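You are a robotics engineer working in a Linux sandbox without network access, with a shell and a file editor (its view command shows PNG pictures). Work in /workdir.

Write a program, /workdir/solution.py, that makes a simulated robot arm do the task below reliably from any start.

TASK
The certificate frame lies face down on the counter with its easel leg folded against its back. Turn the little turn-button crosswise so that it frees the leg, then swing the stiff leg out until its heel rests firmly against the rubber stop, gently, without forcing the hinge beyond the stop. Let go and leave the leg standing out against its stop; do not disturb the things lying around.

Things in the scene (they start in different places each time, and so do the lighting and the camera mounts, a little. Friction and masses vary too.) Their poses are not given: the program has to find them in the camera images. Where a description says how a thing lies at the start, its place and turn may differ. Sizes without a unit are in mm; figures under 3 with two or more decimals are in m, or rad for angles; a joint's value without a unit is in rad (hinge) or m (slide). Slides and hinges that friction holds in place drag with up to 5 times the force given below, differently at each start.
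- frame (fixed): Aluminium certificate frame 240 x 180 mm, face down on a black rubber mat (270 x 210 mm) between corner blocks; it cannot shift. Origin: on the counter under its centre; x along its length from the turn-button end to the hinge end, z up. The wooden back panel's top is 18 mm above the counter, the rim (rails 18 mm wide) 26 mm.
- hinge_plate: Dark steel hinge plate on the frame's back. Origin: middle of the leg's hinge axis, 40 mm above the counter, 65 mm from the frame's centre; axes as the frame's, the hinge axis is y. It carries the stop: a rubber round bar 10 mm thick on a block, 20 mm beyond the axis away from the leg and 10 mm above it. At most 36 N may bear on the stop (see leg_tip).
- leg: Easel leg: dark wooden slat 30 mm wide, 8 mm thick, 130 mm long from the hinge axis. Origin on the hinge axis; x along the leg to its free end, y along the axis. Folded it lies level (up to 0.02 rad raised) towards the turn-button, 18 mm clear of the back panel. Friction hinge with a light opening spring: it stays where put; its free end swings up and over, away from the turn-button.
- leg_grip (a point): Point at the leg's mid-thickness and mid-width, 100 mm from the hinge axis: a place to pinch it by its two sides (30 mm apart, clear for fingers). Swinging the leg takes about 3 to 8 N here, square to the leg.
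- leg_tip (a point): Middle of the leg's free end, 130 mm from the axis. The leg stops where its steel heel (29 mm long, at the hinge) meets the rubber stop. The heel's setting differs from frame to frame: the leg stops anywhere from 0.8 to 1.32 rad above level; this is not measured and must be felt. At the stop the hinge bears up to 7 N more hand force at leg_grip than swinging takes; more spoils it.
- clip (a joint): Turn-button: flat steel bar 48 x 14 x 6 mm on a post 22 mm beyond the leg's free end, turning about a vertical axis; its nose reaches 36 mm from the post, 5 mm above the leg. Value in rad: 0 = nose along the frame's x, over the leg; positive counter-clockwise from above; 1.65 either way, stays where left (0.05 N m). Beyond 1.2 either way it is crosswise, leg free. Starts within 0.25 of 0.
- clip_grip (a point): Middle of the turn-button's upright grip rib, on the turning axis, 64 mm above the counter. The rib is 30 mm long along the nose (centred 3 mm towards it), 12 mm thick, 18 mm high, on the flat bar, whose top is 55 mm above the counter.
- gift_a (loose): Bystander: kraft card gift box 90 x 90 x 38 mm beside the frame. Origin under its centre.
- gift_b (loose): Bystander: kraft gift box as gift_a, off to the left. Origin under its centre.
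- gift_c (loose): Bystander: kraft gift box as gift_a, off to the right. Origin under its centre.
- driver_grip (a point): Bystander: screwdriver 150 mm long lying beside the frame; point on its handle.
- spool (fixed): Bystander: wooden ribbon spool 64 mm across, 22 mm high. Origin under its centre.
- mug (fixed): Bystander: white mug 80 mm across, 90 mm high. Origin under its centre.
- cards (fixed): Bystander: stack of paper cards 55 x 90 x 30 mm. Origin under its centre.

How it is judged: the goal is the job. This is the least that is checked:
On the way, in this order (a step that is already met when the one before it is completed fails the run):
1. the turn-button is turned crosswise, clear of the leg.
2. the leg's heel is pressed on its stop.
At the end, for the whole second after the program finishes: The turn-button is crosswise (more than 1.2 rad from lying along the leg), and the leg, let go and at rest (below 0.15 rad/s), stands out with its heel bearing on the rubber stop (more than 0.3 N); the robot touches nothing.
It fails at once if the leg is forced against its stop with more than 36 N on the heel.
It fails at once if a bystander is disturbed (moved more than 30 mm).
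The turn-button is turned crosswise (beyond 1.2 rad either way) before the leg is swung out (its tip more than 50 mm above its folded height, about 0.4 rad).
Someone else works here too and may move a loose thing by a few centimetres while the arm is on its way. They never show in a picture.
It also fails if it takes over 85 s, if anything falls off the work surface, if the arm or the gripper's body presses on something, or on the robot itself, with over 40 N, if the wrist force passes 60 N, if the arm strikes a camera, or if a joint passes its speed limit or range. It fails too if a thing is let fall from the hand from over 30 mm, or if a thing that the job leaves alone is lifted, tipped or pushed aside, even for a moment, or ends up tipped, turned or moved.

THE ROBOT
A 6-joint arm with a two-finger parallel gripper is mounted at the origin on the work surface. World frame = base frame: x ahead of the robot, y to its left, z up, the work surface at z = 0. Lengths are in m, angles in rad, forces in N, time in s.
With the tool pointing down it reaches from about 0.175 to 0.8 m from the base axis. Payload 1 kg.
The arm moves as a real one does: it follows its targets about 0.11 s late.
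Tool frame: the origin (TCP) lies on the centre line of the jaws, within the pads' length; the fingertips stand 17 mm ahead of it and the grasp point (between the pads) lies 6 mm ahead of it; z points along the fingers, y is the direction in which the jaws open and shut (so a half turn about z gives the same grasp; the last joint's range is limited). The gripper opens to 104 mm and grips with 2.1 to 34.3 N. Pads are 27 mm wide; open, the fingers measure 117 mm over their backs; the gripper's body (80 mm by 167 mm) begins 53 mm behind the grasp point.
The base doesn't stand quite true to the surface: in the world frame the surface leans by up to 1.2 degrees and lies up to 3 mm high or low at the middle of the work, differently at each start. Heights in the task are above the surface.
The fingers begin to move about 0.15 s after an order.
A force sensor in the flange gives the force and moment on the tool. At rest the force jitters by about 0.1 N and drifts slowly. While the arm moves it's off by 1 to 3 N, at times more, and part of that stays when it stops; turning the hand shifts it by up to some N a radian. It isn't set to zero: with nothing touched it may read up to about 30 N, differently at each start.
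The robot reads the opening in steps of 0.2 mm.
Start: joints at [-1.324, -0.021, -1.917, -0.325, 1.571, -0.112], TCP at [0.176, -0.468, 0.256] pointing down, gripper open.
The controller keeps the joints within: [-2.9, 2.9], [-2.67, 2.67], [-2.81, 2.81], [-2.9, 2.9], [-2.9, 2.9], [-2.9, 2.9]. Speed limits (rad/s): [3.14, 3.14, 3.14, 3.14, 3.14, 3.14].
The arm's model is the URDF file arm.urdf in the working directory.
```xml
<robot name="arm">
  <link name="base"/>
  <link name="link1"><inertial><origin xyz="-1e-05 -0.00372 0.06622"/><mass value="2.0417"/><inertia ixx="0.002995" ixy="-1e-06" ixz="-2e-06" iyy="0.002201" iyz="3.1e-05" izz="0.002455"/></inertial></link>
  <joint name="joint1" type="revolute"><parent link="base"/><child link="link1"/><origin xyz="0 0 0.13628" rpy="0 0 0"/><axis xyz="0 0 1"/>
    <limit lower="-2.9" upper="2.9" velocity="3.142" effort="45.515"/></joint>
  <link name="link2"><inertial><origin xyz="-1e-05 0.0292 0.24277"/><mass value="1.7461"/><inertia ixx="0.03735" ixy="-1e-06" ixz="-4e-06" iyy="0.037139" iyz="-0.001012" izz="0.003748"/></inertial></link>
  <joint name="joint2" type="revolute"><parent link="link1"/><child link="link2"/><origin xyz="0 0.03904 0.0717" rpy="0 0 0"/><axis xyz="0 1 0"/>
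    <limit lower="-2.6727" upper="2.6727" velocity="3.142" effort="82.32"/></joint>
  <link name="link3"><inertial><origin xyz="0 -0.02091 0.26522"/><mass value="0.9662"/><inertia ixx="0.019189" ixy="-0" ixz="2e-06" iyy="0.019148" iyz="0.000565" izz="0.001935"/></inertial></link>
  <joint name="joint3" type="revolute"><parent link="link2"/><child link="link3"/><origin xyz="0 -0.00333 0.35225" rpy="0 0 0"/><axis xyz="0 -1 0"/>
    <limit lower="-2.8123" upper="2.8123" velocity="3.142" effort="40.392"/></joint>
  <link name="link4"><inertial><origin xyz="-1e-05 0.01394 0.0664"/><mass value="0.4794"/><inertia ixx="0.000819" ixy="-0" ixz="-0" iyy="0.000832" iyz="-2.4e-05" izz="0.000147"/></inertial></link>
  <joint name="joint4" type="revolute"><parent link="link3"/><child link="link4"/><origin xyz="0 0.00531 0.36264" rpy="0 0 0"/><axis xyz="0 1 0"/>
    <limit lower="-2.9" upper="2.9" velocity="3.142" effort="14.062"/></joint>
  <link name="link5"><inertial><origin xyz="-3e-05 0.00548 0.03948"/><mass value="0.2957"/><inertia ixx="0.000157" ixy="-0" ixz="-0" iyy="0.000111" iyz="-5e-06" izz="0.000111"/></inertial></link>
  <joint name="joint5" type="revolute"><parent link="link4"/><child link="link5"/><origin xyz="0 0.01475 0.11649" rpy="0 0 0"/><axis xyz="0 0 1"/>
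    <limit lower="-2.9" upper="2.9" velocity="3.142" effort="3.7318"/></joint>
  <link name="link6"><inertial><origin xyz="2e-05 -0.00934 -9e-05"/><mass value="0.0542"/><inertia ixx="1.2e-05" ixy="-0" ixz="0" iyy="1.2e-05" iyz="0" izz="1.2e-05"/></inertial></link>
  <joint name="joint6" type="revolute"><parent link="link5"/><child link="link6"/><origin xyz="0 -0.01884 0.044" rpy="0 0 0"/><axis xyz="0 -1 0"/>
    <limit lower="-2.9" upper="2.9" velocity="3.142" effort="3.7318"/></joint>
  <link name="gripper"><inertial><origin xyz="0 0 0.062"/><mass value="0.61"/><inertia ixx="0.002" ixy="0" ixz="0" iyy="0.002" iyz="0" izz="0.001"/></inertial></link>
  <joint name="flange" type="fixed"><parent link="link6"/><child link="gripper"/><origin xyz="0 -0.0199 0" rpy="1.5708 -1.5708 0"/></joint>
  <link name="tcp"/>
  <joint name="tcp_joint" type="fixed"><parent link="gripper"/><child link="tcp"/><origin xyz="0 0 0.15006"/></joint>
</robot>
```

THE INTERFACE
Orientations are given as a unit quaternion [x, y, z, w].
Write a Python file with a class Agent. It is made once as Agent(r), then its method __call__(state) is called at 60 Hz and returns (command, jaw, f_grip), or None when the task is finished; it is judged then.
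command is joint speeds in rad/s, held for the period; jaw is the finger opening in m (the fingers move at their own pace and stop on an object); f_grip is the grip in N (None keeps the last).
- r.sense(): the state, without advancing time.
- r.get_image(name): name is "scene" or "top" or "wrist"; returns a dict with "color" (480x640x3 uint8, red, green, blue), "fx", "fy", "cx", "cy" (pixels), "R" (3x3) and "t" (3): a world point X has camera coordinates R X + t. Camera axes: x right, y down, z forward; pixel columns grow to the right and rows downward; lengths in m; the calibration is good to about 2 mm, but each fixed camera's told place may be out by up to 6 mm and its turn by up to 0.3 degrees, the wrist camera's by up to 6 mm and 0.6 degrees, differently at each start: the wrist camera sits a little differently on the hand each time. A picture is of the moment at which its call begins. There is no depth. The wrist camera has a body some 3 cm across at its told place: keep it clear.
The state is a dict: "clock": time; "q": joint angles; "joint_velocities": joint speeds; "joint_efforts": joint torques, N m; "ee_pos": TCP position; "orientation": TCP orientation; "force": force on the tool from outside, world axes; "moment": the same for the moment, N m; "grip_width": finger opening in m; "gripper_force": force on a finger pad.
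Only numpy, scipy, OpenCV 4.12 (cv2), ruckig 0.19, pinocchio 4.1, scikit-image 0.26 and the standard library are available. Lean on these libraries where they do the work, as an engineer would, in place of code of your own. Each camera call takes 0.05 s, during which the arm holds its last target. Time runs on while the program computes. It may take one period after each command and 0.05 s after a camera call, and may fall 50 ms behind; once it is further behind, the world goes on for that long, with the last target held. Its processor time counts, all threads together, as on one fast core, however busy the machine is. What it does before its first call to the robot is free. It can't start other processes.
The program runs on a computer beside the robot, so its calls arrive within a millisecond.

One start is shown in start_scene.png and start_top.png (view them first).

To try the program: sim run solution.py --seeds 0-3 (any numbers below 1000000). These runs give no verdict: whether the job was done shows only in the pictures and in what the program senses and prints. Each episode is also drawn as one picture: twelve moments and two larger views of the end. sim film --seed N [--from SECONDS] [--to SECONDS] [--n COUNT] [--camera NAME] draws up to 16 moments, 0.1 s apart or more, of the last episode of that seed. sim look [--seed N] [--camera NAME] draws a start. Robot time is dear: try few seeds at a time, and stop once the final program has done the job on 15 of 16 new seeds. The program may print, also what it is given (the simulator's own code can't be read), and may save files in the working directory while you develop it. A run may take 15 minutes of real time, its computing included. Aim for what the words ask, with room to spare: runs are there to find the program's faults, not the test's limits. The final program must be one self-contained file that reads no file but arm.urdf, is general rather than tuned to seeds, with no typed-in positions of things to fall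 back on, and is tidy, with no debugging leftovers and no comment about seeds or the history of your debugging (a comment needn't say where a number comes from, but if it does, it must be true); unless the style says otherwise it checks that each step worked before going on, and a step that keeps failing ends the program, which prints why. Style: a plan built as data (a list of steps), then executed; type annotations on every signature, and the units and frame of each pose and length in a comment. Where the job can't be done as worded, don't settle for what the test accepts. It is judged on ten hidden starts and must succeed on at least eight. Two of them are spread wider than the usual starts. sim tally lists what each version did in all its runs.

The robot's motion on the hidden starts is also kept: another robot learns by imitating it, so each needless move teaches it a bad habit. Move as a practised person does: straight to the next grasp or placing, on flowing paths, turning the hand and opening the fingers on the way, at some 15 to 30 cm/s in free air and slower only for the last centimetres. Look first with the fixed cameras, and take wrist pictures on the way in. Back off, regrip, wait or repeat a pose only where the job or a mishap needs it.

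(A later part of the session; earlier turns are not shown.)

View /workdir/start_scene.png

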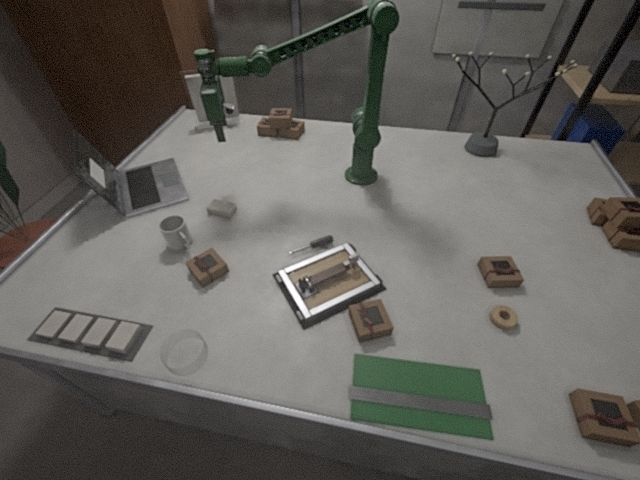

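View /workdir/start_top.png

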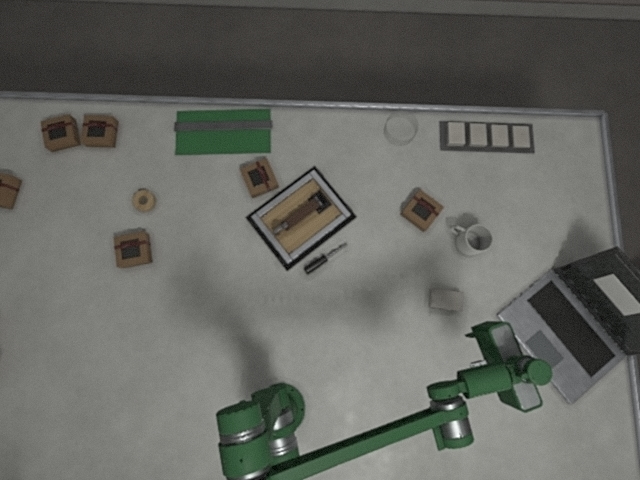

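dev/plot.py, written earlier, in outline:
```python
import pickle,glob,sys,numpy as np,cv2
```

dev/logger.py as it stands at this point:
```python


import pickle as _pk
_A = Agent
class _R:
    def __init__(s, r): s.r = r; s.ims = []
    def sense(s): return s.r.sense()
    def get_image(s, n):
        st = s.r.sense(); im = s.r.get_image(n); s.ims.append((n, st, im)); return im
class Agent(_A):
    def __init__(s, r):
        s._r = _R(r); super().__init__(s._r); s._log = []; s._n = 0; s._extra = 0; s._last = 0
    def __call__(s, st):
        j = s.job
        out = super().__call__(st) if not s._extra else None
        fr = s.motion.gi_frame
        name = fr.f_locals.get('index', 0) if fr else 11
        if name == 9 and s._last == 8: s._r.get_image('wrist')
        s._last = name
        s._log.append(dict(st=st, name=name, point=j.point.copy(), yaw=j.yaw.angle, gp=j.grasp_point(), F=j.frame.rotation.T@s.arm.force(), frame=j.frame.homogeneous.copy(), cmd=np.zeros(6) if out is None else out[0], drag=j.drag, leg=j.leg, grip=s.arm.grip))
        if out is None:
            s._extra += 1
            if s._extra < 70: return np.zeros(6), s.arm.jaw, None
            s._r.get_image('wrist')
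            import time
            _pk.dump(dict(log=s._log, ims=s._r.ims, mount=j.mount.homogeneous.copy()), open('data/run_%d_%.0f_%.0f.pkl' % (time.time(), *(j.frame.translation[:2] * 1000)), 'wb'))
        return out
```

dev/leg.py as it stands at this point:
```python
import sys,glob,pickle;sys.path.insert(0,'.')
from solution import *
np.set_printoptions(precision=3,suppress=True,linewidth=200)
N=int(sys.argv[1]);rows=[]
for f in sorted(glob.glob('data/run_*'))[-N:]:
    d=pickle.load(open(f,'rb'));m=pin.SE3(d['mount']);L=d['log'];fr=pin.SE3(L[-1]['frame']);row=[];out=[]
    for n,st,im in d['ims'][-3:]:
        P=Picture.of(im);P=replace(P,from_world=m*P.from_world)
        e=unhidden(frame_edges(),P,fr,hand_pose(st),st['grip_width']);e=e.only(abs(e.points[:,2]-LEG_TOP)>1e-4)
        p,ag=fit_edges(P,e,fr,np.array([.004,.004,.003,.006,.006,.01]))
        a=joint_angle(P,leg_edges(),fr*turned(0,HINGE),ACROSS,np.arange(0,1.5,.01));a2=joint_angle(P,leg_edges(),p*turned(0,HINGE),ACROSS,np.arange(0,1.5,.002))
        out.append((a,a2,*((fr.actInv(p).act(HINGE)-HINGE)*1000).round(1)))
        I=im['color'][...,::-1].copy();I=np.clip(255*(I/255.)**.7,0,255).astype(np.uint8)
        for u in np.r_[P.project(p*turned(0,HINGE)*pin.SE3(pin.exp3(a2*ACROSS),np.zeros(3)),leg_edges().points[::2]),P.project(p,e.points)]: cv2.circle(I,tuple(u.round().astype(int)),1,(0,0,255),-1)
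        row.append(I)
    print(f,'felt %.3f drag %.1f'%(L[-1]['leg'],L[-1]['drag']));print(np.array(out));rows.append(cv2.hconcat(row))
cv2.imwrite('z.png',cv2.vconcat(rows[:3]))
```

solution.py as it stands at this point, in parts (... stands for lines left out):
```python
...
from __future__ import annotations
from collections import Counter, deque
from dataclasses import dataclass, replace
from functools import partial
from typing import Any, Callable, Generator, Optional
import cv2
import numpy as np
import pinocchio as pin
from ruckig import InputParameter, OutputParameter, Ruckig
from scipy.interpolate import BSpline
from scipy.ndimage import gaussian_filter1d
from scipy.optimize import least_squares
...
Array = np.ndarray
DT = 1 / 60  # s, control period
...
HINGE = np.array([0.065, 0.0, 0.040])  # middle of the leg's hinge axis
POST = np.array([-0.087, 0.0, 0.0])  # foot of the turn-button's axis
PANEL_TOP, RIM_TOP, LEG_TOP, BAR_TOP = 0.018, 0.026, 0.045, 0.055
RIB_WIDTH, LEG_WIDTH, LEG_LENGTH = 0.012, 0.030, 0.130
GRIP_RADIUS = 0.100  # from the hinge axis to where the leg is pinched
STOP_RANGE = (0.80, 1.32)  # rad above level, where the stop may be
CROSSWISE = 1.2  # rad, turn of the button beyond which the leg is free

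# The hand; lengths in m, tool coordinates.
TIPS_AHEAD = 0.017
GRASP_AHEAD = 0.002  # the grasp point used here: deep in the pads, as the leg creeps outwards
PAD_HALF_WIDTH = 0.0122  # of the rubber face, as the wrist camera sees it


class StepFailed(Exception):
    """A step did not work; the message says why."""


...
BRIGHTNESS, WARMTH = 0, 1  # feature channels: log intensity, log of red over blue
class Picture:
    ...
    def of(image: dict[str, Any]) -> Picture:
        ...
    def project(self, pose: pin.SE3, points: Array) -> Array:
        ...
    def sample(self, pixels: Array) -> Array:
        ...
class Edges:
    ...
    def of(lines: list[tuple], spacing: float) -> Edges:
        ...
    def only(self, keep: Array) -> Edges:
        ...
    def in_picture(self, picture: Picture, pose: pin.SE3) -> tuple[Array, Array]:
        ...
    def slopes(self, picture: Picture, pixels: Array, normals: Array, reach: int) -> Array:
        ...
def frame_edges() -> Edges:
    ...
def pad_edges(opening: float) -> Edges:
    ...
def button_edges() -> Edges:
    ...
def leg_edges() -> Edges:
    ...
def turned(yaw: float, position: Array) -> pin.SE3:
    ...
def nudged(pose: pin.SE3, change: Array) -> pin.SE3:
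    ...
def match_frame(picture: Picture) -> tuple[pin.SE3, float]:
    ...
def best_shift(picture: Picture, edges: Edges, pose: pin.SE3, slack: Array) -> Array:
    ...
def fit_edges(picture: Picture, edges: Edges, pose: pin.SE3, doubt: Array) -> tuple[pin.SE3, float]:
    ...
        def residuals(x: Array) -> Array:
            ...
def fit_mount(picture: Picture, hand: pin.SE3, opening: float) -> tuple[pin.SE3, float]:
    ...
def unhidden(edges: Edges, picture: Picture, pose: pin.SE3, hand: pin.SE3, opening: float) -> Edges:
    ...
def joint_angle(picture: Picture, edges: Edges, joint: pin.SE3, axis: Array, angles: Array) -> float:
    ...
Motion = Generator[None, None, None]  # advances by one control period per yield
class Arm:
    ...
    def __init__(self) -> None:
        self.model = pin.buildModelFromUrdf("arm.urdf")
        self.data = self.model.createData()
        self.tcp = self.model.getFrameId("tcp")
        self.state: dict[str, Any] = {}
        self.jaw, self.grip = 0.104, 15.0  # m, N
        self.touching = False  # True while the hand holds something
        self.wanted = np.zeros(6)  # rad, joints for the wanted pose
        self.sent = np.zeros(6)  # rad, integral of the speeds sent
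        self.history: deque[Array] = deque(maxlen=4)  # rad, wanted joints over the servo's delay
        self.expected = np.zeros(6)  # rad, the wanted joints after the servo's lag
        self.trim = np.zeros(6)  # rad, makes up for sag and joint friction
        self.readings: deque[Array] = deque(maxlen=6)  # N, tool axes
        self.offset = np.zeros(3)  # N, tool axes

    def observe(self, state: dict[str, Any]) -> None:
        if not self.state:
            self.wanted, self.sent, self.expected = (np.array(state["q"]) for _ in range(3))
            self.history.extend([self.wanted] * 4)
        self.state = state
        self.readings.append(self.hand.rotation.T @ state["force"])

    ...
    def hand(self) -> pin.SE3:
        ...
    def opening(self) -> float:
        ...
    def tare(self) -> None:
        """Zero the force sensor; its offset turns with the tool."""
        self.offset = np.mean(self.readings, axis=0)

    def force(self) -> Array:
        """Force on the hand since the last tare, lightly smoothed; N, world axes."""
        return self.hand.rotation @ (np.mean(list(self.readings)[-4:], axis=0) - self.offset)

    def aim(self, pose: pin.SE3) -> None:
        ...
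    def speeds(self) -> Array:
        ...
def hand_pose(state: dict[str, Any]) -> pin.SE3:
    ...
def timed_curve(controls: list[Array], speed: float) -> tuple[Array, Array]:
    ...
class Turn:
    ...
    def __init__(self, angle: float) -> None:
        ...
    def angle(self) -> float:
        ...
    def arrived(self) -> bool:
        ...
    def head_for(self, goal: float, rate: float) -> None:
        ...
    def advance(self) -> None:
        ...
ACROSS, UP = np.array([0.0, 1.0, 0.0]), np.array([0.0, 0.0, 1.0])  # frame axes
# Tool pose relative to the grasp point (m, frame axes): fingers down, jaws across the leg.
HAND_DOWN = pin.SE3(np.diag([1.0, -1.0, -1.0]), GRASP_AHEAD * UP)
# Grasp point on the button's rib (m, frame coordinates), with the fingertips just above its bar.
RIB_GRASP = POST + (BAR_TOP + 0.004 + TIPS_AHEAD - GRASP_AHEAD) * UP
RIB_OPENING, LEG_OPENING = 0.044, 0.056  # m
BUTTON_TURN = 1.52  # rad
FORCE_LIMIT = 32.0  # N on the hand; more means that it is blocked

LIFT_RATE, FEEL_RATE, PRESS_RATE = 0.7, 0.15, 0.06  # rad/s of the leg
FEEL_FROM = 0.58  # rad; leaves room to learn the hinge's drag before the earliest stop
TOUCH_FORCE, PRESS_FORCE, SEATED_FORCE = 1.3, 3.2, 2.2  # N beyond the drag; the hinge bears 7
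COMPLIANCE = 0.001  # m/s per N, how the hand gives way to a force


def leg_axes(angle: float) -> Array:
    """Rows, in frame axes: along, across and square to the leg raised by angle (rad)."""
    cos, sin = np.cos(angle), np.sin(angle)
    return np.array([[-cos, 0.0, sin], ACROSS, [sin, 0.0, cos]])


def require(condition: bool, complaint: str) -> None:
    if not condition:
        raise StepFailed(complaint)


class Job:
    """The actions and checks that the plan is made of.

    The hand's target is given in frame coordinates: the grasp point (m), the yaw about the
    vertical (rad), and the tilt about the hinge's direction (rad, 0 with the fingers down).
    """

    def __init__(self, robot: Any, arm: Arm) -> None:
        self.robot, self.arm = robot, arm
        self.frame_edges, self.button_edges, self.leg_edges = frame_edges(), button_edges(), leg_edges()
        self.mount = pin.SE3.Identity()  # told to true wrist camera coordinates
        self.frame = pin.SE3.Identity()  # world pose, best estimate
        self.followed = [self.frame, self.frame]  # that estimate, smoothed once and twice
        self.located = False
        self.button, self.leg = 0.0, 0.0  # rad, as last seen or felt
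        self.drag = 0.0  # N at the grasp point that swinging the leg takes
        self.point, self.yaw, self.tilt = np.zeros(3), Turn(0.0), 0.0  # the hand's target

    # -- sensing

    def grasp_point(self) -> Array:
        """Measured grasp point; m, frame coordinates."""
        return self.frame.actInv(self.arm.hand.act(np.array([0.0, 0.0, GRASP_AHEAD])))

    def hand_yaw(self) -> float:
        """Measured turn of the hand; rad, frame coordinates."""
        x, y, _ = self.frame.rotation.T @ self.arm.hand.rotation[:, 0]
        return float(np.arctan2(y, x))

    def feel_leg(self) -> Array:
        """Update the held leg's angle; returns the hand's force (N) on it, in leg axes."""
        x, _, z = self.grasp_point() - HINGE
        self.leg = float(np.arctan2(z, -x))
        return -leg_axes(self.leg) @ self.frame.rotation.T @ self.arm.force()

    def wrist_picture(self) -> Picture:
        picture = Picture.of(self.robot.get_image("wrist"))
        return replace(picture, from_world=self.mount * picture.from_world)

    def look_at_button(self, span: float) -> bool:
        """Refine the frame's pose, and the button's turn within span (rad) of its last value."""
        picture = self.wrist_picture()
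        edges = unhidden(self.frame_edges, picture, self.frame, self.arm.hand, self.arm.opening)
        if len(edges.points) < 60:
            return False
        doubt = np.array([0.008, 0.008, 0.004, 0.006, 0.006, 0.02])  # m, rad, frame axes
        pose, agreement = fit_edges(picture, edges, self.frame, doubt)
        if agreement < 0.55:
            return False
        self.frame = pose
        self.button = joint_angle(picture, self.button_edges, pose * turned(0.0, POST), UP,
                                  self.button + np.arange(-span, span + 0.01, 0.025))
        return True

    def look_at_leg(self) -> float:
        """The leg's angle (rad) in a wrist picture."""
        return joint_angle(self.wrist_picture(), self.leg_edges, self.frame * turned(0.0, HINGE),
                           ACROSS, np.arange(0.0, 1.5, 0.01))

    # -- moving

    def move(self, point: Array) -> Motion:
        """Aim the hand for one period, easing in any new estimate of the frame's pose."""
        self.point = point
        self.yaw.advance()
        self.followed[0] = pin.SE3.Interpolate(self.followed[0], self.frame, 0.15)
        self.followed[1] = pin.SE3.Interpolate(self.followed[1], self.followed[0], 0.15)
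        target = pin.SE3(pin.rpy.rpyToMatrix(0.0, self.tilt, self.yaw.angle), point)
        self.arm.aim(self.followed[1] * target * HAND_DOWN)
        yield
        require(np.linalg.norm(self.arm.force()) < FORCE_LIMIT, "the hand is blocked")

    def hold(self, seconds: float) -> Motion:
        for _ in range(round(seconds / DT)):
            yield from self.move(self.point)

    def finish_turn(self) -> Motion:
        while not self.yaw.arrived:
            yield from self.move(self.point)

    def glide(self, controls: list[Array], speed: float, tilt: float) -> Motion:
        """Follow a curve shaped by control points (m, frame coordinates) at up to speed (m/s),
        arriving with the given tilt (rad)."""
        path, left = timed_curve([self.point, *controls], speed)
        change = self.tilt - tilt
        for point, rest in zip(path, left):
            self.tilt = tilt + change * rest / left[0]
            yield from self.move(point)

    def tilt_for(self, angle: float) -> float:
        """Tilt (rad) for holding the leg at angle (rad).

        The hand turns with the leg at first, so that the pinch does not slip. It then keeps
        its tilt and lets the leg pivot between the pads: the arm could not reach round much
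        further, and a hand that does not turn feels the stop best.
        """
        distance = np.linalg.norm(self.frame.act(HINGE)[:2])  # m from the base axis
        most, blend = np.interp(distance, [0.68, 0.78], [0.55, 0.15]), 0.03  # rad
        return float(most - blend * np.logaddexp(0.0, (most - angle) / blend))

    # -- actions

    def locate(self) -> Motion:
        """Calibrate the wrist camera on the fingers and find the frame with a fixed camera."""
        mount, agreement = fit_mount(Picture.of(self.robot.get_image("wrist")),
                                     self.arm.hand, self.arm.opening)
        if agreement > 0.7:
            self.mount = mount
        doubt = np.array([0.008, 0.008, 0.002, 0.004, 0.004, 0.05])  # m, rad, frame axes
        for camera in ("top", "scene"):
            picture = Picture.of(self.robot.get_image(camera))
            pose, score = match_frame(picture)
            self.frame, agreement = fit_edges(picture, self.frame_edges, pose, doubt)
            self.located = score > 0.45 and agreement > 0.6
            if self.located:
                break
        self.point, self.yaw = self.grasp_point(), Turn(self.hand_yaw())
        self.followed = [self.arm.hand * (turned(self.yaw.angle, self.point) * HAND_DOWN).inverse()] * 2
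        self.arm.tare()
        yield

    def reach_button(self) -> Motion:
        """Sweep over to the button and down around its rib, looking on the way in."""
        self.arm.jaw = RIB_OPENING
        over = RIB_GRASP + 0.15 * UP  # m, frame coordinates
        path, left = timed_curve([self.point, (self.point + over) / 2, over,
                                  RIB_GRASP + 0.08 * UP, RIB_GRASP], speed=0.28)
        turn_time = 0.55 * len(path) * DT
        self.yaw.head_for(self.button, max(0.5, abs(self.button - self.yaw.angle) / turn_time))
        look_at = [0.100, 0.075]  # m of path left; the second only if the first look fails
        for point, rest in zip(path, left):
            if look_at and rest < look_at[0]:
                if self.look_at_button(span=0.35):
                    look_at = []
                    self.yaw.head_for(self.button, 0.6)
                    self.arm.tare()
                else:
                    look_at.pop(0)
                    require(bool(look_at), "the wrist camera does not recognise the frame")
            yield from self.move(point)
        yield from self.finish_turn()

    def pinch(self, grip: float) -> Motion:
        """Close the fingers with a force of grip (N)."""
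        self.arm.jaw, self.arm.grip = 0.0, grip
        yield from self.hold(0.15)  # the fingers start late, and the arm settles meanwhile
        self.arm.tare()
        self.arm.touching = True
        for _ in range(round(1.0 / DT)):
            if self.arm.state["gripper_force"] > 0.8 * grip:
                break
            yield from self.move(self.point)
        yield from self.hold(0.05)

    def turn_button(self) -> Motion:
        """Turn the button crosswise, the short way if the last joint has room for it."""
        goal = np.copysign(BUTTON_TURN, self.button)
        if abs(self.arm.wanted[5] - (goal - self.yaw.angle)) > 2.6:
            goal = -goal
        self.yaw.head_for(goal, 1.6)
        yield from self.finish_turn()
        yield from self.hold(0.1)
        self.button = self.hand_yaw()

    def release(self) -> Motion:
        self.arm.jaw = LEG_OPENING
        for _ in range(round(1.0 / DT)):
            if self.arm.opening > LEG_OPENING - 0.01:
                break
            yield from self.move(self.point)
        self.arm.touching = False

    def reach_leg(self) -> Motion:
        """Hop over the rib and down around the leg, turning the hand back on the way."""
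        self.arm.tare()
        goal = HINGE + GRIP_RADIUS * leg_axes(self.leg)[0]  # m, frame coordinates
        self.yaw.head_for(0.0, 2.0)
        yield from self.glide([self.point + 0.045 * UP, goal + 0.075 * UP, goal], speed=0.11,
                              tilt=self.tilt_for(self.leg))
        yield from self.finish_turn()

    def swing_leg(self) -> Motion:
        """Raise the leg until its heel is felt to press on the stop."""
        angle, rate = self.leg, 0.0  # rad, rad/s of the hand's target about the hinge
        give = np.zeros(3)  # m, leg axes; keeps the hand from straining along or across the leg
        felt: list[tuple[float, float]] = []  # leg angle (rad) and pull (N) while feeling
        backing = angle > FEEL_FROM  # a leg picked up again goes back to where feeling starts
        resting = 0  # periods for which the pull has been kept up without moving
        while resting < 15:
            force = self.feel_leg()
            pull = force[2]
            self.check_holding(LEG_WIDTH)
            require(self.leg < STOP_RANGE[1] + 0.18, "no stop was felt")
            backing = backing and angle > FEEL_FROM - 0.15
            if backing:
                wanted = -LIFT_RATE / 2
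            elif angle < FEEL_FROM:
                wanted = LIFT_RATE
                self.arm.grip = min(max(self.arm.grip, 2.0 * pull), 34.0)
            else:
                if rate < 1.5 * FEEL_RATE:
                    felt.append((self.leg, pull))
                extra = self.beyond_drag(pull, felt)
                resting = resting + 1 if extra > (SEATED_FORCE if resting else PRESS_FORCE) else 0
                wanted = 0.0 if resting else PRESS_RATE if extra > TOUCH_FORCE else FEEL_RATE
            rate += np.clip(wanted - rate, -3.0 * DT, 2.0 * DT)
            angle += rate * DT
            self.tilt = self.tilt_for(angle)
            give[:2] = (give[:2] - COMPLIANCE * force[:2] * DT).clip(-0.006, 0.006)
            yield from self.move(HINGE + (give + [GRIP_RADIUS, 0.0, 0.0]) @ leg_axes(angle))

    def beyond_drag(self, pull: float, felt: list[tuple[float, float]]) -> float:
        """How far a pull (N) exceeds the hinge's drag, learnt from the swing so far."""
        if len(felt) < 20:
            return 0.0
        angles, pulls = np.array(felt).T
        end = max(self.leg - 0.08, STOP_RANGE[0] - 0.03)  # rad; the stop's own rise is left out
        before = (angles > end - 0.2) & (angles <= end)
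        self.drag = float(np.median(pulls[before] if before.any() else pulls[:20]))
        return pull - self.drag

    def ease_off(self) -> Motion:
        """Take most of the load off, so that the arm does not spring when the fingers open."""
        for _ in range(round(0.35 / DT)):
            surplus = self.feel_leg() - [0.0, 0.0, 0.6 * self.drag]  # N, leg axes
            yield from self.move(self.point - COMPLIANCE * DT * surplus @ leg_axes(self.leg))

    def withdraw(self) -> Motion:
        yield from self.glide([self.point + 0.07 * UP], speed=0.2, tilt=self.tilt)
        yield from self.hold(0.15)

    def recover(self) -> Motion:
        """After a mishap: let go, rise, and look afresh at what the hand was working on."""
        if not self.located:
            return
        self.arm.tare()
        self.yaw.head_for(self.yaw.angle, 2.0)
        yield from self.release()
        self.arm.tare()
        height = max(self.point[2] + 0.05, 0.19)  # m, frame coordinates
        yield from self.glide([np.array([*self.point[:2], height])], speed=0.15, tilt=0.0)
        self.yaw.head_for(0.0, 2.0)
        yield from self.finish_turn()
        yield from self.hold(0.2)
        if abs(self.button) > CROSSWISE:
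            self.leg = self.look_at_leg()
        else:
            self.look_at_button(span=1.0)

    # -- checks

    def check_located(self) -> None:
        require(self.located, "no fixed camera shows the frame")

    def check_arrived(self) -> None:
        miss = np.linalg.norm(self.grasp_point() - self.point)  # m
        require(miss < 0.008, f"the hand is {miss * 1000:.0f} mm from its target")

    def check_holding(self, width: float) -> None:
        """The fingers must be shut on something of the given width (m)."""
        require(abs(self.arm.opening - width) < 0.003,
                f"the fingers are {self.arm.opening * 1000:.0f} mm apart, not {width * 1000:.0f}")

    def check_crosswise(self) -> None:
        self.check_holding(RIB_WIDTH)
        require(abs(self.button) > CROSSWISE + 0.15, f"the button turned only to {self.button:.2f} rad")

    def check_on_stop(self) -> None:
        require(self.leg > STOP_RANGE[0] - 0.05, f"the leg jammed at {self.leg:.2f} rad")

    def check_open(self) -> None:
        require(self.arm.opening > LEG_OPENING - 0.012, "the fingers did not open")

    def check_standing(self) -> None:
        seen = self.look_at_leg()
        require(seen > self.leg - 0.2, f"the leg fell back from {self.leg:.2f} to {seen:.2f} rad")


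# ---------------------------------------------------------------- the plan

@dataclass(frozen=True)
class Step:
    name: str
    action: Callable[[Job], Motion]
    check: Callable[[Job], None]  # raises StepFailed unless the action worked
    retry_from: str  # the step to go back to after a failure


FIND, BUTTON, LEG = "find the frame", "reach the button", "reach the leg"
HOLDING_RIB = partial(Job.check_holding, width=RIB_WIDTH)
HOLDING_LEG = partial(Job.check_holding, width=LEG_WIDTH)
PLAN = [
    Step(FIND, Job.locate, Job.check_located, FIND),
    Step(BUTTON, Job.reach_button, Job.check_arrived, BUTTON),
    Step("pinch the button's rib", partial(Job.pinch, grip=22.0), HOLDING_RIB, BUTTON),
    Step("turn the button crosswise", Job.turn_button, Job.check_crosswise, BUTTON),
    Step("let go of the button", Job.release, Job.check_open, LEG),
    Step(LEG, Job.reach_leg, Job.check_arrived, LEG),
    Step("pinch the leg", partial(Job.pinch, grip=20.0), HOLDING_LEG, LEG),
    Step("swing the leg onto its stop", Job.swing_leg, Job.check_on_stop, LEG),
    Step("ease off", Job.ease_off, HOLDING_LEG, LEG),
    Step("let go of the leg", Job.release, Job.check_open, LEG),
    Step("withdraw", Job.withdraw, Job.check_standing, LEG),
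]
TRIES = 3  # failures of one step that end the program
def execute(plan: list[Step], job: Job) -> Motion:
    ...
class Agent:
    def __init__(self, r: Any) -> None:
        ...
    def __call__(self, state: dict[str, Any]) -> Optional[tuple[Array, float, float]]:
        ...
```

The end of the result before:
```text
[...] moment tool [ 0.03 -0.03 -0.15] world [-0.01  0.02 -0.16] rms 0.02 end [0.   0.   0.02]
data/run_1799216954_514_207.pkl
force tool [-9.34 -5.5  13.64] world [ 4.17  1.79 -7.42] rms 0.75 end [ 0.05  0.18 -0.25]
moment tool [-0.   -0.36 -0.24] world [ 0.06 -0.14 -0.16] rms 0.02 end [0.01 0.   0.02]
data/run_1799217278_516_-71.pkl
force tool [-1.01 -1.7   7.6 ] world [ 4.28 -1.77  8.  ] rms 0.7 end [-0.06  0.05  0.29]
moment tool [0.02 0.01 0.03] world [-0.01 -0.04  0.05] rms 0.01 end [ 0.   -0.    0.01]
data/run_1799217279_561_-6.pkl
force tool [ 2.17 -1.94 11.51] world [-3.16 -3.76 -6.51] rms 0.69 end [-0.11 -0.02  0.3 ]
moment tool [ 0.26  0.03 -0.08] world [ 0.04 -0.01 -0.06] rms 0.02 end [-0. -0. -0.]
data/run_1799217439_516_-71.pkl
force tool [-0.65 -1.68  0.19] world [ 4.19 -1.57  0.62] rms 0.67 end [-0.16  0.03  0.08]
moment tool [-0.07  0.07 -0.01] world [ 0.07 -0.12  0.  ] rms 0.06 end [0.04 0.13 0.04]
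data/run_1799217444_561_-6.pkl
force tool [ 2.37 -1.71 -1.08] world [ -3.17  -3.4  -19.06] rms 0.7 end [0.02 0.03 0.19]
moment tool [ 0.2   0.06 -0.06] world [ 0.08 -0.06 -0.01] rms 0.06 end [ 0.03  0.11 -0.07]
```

```bash
cd /workdir; python - <<'E'
s=open('solution.py').read()
def rep(a,b):
    global s
    assert s.count(a)==1,(s.count(a),a)
    s=s.replace(a,b)
def cut(a,b,new=''):
    global s
    i=s.index(a);j=s.index(b,i);s=s[:i]+new+s[j:]
rep("GRASP_AHEAD = 0.002  # the grasp point used here: deep in the pads, as the leg creeps outwards\n","GRASP_AHEAD = 0.002  # the grasp point used here, well back from the fingertips\n")
rep('''"""Zero the force sensor; its offset turns with the tool."""
        self.offset = np.mean(self.readings, axis=0)''','''"""Zero the force sensor. The zero holds only while the hand is not turned."""
        self.offset = np.mean(self.readings, axis=0)''')
rep('''return self.hand.rotation @ (np.mean(list(self.readings)[-4:], axis=0) - self.offset)''','''return np.mean(self.readings, axis=0) - self.offset''')
rep('''deque(maxlen=6)  # N, tool axes
        self.offset = np.zeros(3)  # N, tool axes''','''deque(maxlen=5)  # N, world axes
        self.offset = np.zeros(3)  # N, world axes''')
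rep('''self.readings.append(self.hand.rotation.T @ state["force"])''','''self.readings.append(np.array(state["force"]))''')
rep("FORCE_LIMIT = 32.0","FORCE_LIMIT = 35.0")
cut("LIFT_RATE, FEEL","def require",'''LIFT_RATE, FEEL_RATE, PRESS_RATE = 0.7, 0.15, 0.06  # rad/s of the leg
FEEL_FROM = 0.50  # rad; leaves room to learn the hinge's drag before the earliest stop
TOUCH_FORCE, PRESS_FORCE, SEATED_FORCE = 1.3, 3.0, 2.0  # N beyond the drag; the hinge bears 7
# A leg that pivots between the pads does so about their edge further from the hinge.
PIVOT = np.array([-PAD_HALF_WIDTH, 0.0, GRASP_AHEAD])  # m, tool coordinates


def beyond_drag(felt: list[tuple[float, float]]) -> float:
    """How far (N) the latest pull exceeds the trend of the swing so far.

    felt holds leg angles (rad) and pulls (N). The trend takes in the drag of hinge and pads,
    the spring and the sensor's offset; the last stretch, where the stop may begin, is left out.
    """
    angles, pulls = np.array(felt).T
    end = max(angles[-1] - 0.07, STOP_RANGE[0] - 0.04)  # rad
    before = (angles > end - 0.35) & (angles <= end)
    if angles[-1] <= end or before.sum() < 20:
        return 0.0
    middle, level = angles[before].mean(), pulls[before].mean()
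    spread = angles[before] - middle
    slope = spread @ pulls[before] / (spread @ spread + 0.05)  # damped while the stretch is short
    return float(pulls[-1] - level - slope * (angles[-1] - middle))


''')
rep("        self.drag = 0.0  # N at the grasp point that swinging the leg takes\n","")
cut("    def feel_leg","    def wrist_picture",'''    def feel_leg(self) -> float:
        """Update the held leg's angle; returns the hand's pull (N) square to the leg."""
        x, _, z = self.frame.actInv(self.arm.hand.act(PIVOT)) - HINGE
        self.leg = float(np.arctan2(z, -x))
        opening_way = self.frame.rotation @ [np.sin(self.leg), 0.0, np.cos(self.leg)]  # world axes
        return float(-self.arm.force() @ opening_way)

''')
cut("    def tilt_for","    # -- actions",'''    def hold_on_leg(self, angle: float) -> tuple[Array, float]:
        """Grasp point (m, frame coordinates) and tilt (rad) that hold the leg at angle (rad).

        The hand turns with the leg at first, which keeps the leg well within the pads. It then
        keeps its tilt and lets the leg pivot: the arm could not reach round much further, and
        the force sensor is steadiest in a hand that does not turn.
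        """
        distance = np.linalg.norm(self.frame.act(HINGE)[:2])  # m from the base axis
        most, blend = np.interp(distance, [0.69, 0.78], [FEEL_FROM, 0.15]), 0.025  # rad
        tilt = most - blend * np.logaddexp(0.0, (most - angle) / blend)
        pivot = HINGE + pin.exp3(angle * ACROSS) @ [PIVOT[0] - GRIP_RADIUS, 0.0, 0.0]
        return pivot - pin.exp3(tilt * ACROSS) @ [PIVOT[0], 0.0, 0.0], float(tilt)

''')
rep("        goal = HINGE + GRIP_RADIUS * leg_axes(self.leg)[0]  # m, frame coordinates\n","        goal, tilt = self.hold_on_leg(self.leg)\n")
rep("""speed=0.11,
                              tilt=self.tilt_for(self.leg))""","speed=0.11, tilt=tilt)")
cut("    def swing_leg","    def withdraw",'''    def swing_leg(self) -> Motion:
        """Raise the leg until its heel is felt to press on the stop."""
        angle, rate = self.leg, 0.0  # rad, rad/s of the hand's target about the hinge
        felt: list[tuple[float, float]] = []  # leg angle (rad) and pull (N)
        backing = angle > FEEL_FROM  # a leg picked up again goes back to where feeling starts
        resting = 0  # periods for which the pressure has kept up with the hand at rest
        while resting < 15:
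            pull = self.feel_leg()
            self.check_holding(LEG_WIDTH)
            require(self.leg < STOP_RANGE[1] + 0.15, "no stop was felt")
            backing = backing and angle > FEEL_FROM - 0.1
            if backing:
                wanted = -LIFT_RATE / 2
            elif angle < FEEL_FROM:
                wanted = LIFT_RATE
            elif self.leg < FEEL_FROM + 0.1:
                wanted = FEEL_RATE
            else:
                felt.append((self.leg, pull))
                extra = beyond_drag(felt)
                resting = resting + 1 if extra > (SEATED_FORCE if resting else PRESS_FORCE) else 0
                wanted = 0.0 if resting else PRESS_RATE if extra > TOUCH_FORCE else FEEL_RATE
            rate += np.clip(wanted - rate, -3.0 * DT, 2.0 * DT)
            angle += rate * DT
            point, self.tilt = self.hold_on_leg(angle)
            yield from self.move(point)

''')
rep("speed=0.2, tilt=self.tilt)","speed=0.15, tilt=0.0)")
rep('''    def withdraw(self) -> Motion:
''','''    def withdraw(self) -> Motion:
        """Rise clear of the leg's tip, straightening the hand."""
        self.arm.tare()
''')
rep('''    Step("ease off", Job.ease_off, HOLDING_LEG, LEG),\n''','')
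open('solution.py','w').write(s)
l=open('dev/logger.py').read().replace("drag=j.drag, ","").replace("name == 9 and s._last == 8","name == 8 and s._last == 7").replace("else 11","else 10")
open('dev/logger.py','w').write(l)
E
sed -i "s/ drag %.1f'%(L\[-1\]\['leg'\],L\[-1\]\['drag'\])/'%L[-1]['leg']/" dev/leg.py
cat > dev/sw.py <<'E'
import sys,glob,pickle;sys.path.insert(0,'.');sys.path.insert(0,'dev')
from solution import *
from plot import panel
P=[]
for f in sorted(glob.glob('data/run_*'))[-int(sys.argv[1]):]:
    L=pickle.load(open(f,'rb'))['log'];S=[l for l in L if l['name']==7]
    t=np.array([l['st']['clock'] for l in S]);a=np.array([l['leg'] for l in S]);F=np.array([l['F'] for l in S]);F0=L[[l['name'] for l in L].index(9)]['F'] if 9 in [l['name'] for l in L] else 0
    pull=-(F[:,0]*np.sin(a)+F[:,2]*np.cos(a));felt=[];ex=[]
    for x,p in zip(a,pull):
        if x>FEEL_FROM+.1: felt.append((x,p));ex.append(beyond_drag(felt))
        else: ex.append(0)
    ex=np.array(ex);k=a<a[-1]-.08
    print(f[-14:],'end %.3f peak extra %.2f, noise before: %.2f %.2f'%(a[-1],ex.max(),ex[k].min(),ex[k].max()),'rise rad %.3f'%(a[-1]-a[np.where(ex<.5)[0][-1]]))
    P.append(panel(t,[pull,-F[:,0]*np.cos(a)+F[:,2]*np.sin(a),ex,a*10],f+' pull radial extra angle',H=330))
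if len(P)%2:P.append(P[-1]*0)
cv2.imwrite('z2.png',cv2.vconcat([cv2.hconcat(P[i:i+2]) for i in range(0,len(P),2)]))
E
cat solution.py dev/logger.py > dev/try4.py; sim run dev/try4.py --seeds 2,4,5,6; python dev/sw.py 4; python dev/leg.py 4
```

View /workdir/z2.png

View /workdir/z.png

```text
seed 2: ran (18.22 s, 0.28 s of it while the program computed)
  peaks (forces smoothed over 0.04 s; joint_speed as a share of its limit): {'wrist_N': 12.14, 'joint_speed': 0.62}
  printed:
    Done: button at 1.51 rad, leg on its stop at about 1.27 rad.
seed 4: ran (16.55 s, 0.18 s of it while the program computed)
  peaks (forces smoothed over 0.04 s; joint_speed as a share of its limit): {'wrist_N': 12.61, 'joint_speed': 0.64}
  printed:
    Done: button at 1.51 rad, leg on its stop at about 0.98 rad.
seed 5: ran (17.56 s, 0.17 s of it while the program computed)
  peaks (forces smoothed over 0.04 s; joint_speed as a share of its limit): {'wrist_N': 13.93, 'joint_speed': 0.65}
  printed:
    Done: button at -1.51 rad, leg on its stop at about 1.16 rad.
seed 6: ran (16.36 s, 0.23 s of it while the program computed)
  peaks (forces smoothed over 0.04 s; joint_speed as a share of its limit): {'wrist_N': 12.29, 'joint_speed': 0.62}
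  printed:
    Done: button at 1.51 rad, leg on its stop at about 1.03 rad.
seed 2 drawn, picture: /workdir/pics/film_19_2.png
seed 4 drawn, picture: /workdir/pics/film_19_4.png
seed 5 drawn, picture: /workdir/pics/film_19_5.png
seed 6 drawn, picture: /workdir/pics/film_19_6.png
4 run
655_530_52.pkl end 1.027 peak extra 3.35, noise before: -0.42 0.60 rise rad 0.027
56_560_118.pkl end 0.976 peak extra 3.53, noise before: -0.76 0.15 rise rad 0.046
56_562_152.pkl end 1.159 peak extra 3.25, noise before: -0.51 0.65 rise rad 0.036
658_561_-6.pkl end 1.275 peak extra 3.65, noise before: -0.72 0.35 rise rad 0.046
data/run_1799217655_530_52.pkl felt 1.027
[[ 1.04   0.998  1.1   -0.3   -0.2  ]
 [ 1.04   1.046  0.1   -0.1   -0.1  ]
 [ 1.04   1.044  0.3   -0.1   -0.1  ]]
data/run_1799217656_560_118.pkl felt 0.976
[[ 0.59   1.39   0.2   -1.    -0.2  ]
 [ 0.99   0.984  0.1   -0.7    0.1  ]
 [ 0.99   0.984  0.1   -0.7    0.2  ]]
data/run_1799217656_562_152.pkl felt 1.159
[[ 1.15   1.116  0.8   -0.3    0.1  ]
 [ 1.15   1.122  0.1   -0.4    0.5  ]
 [ 1.15   1.126  0.    -0.3    0.5  ]]
data/run_1799217658_561_-6.pkl felt 1.275
[[ 1.25   1.136  2.1   -1.4    1.8  ]
 [ 1.27   1.222  0.3   -1.     0.7  ]
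 [ 1.27   1.22   0.3   -1.1    0.7  ]]
```

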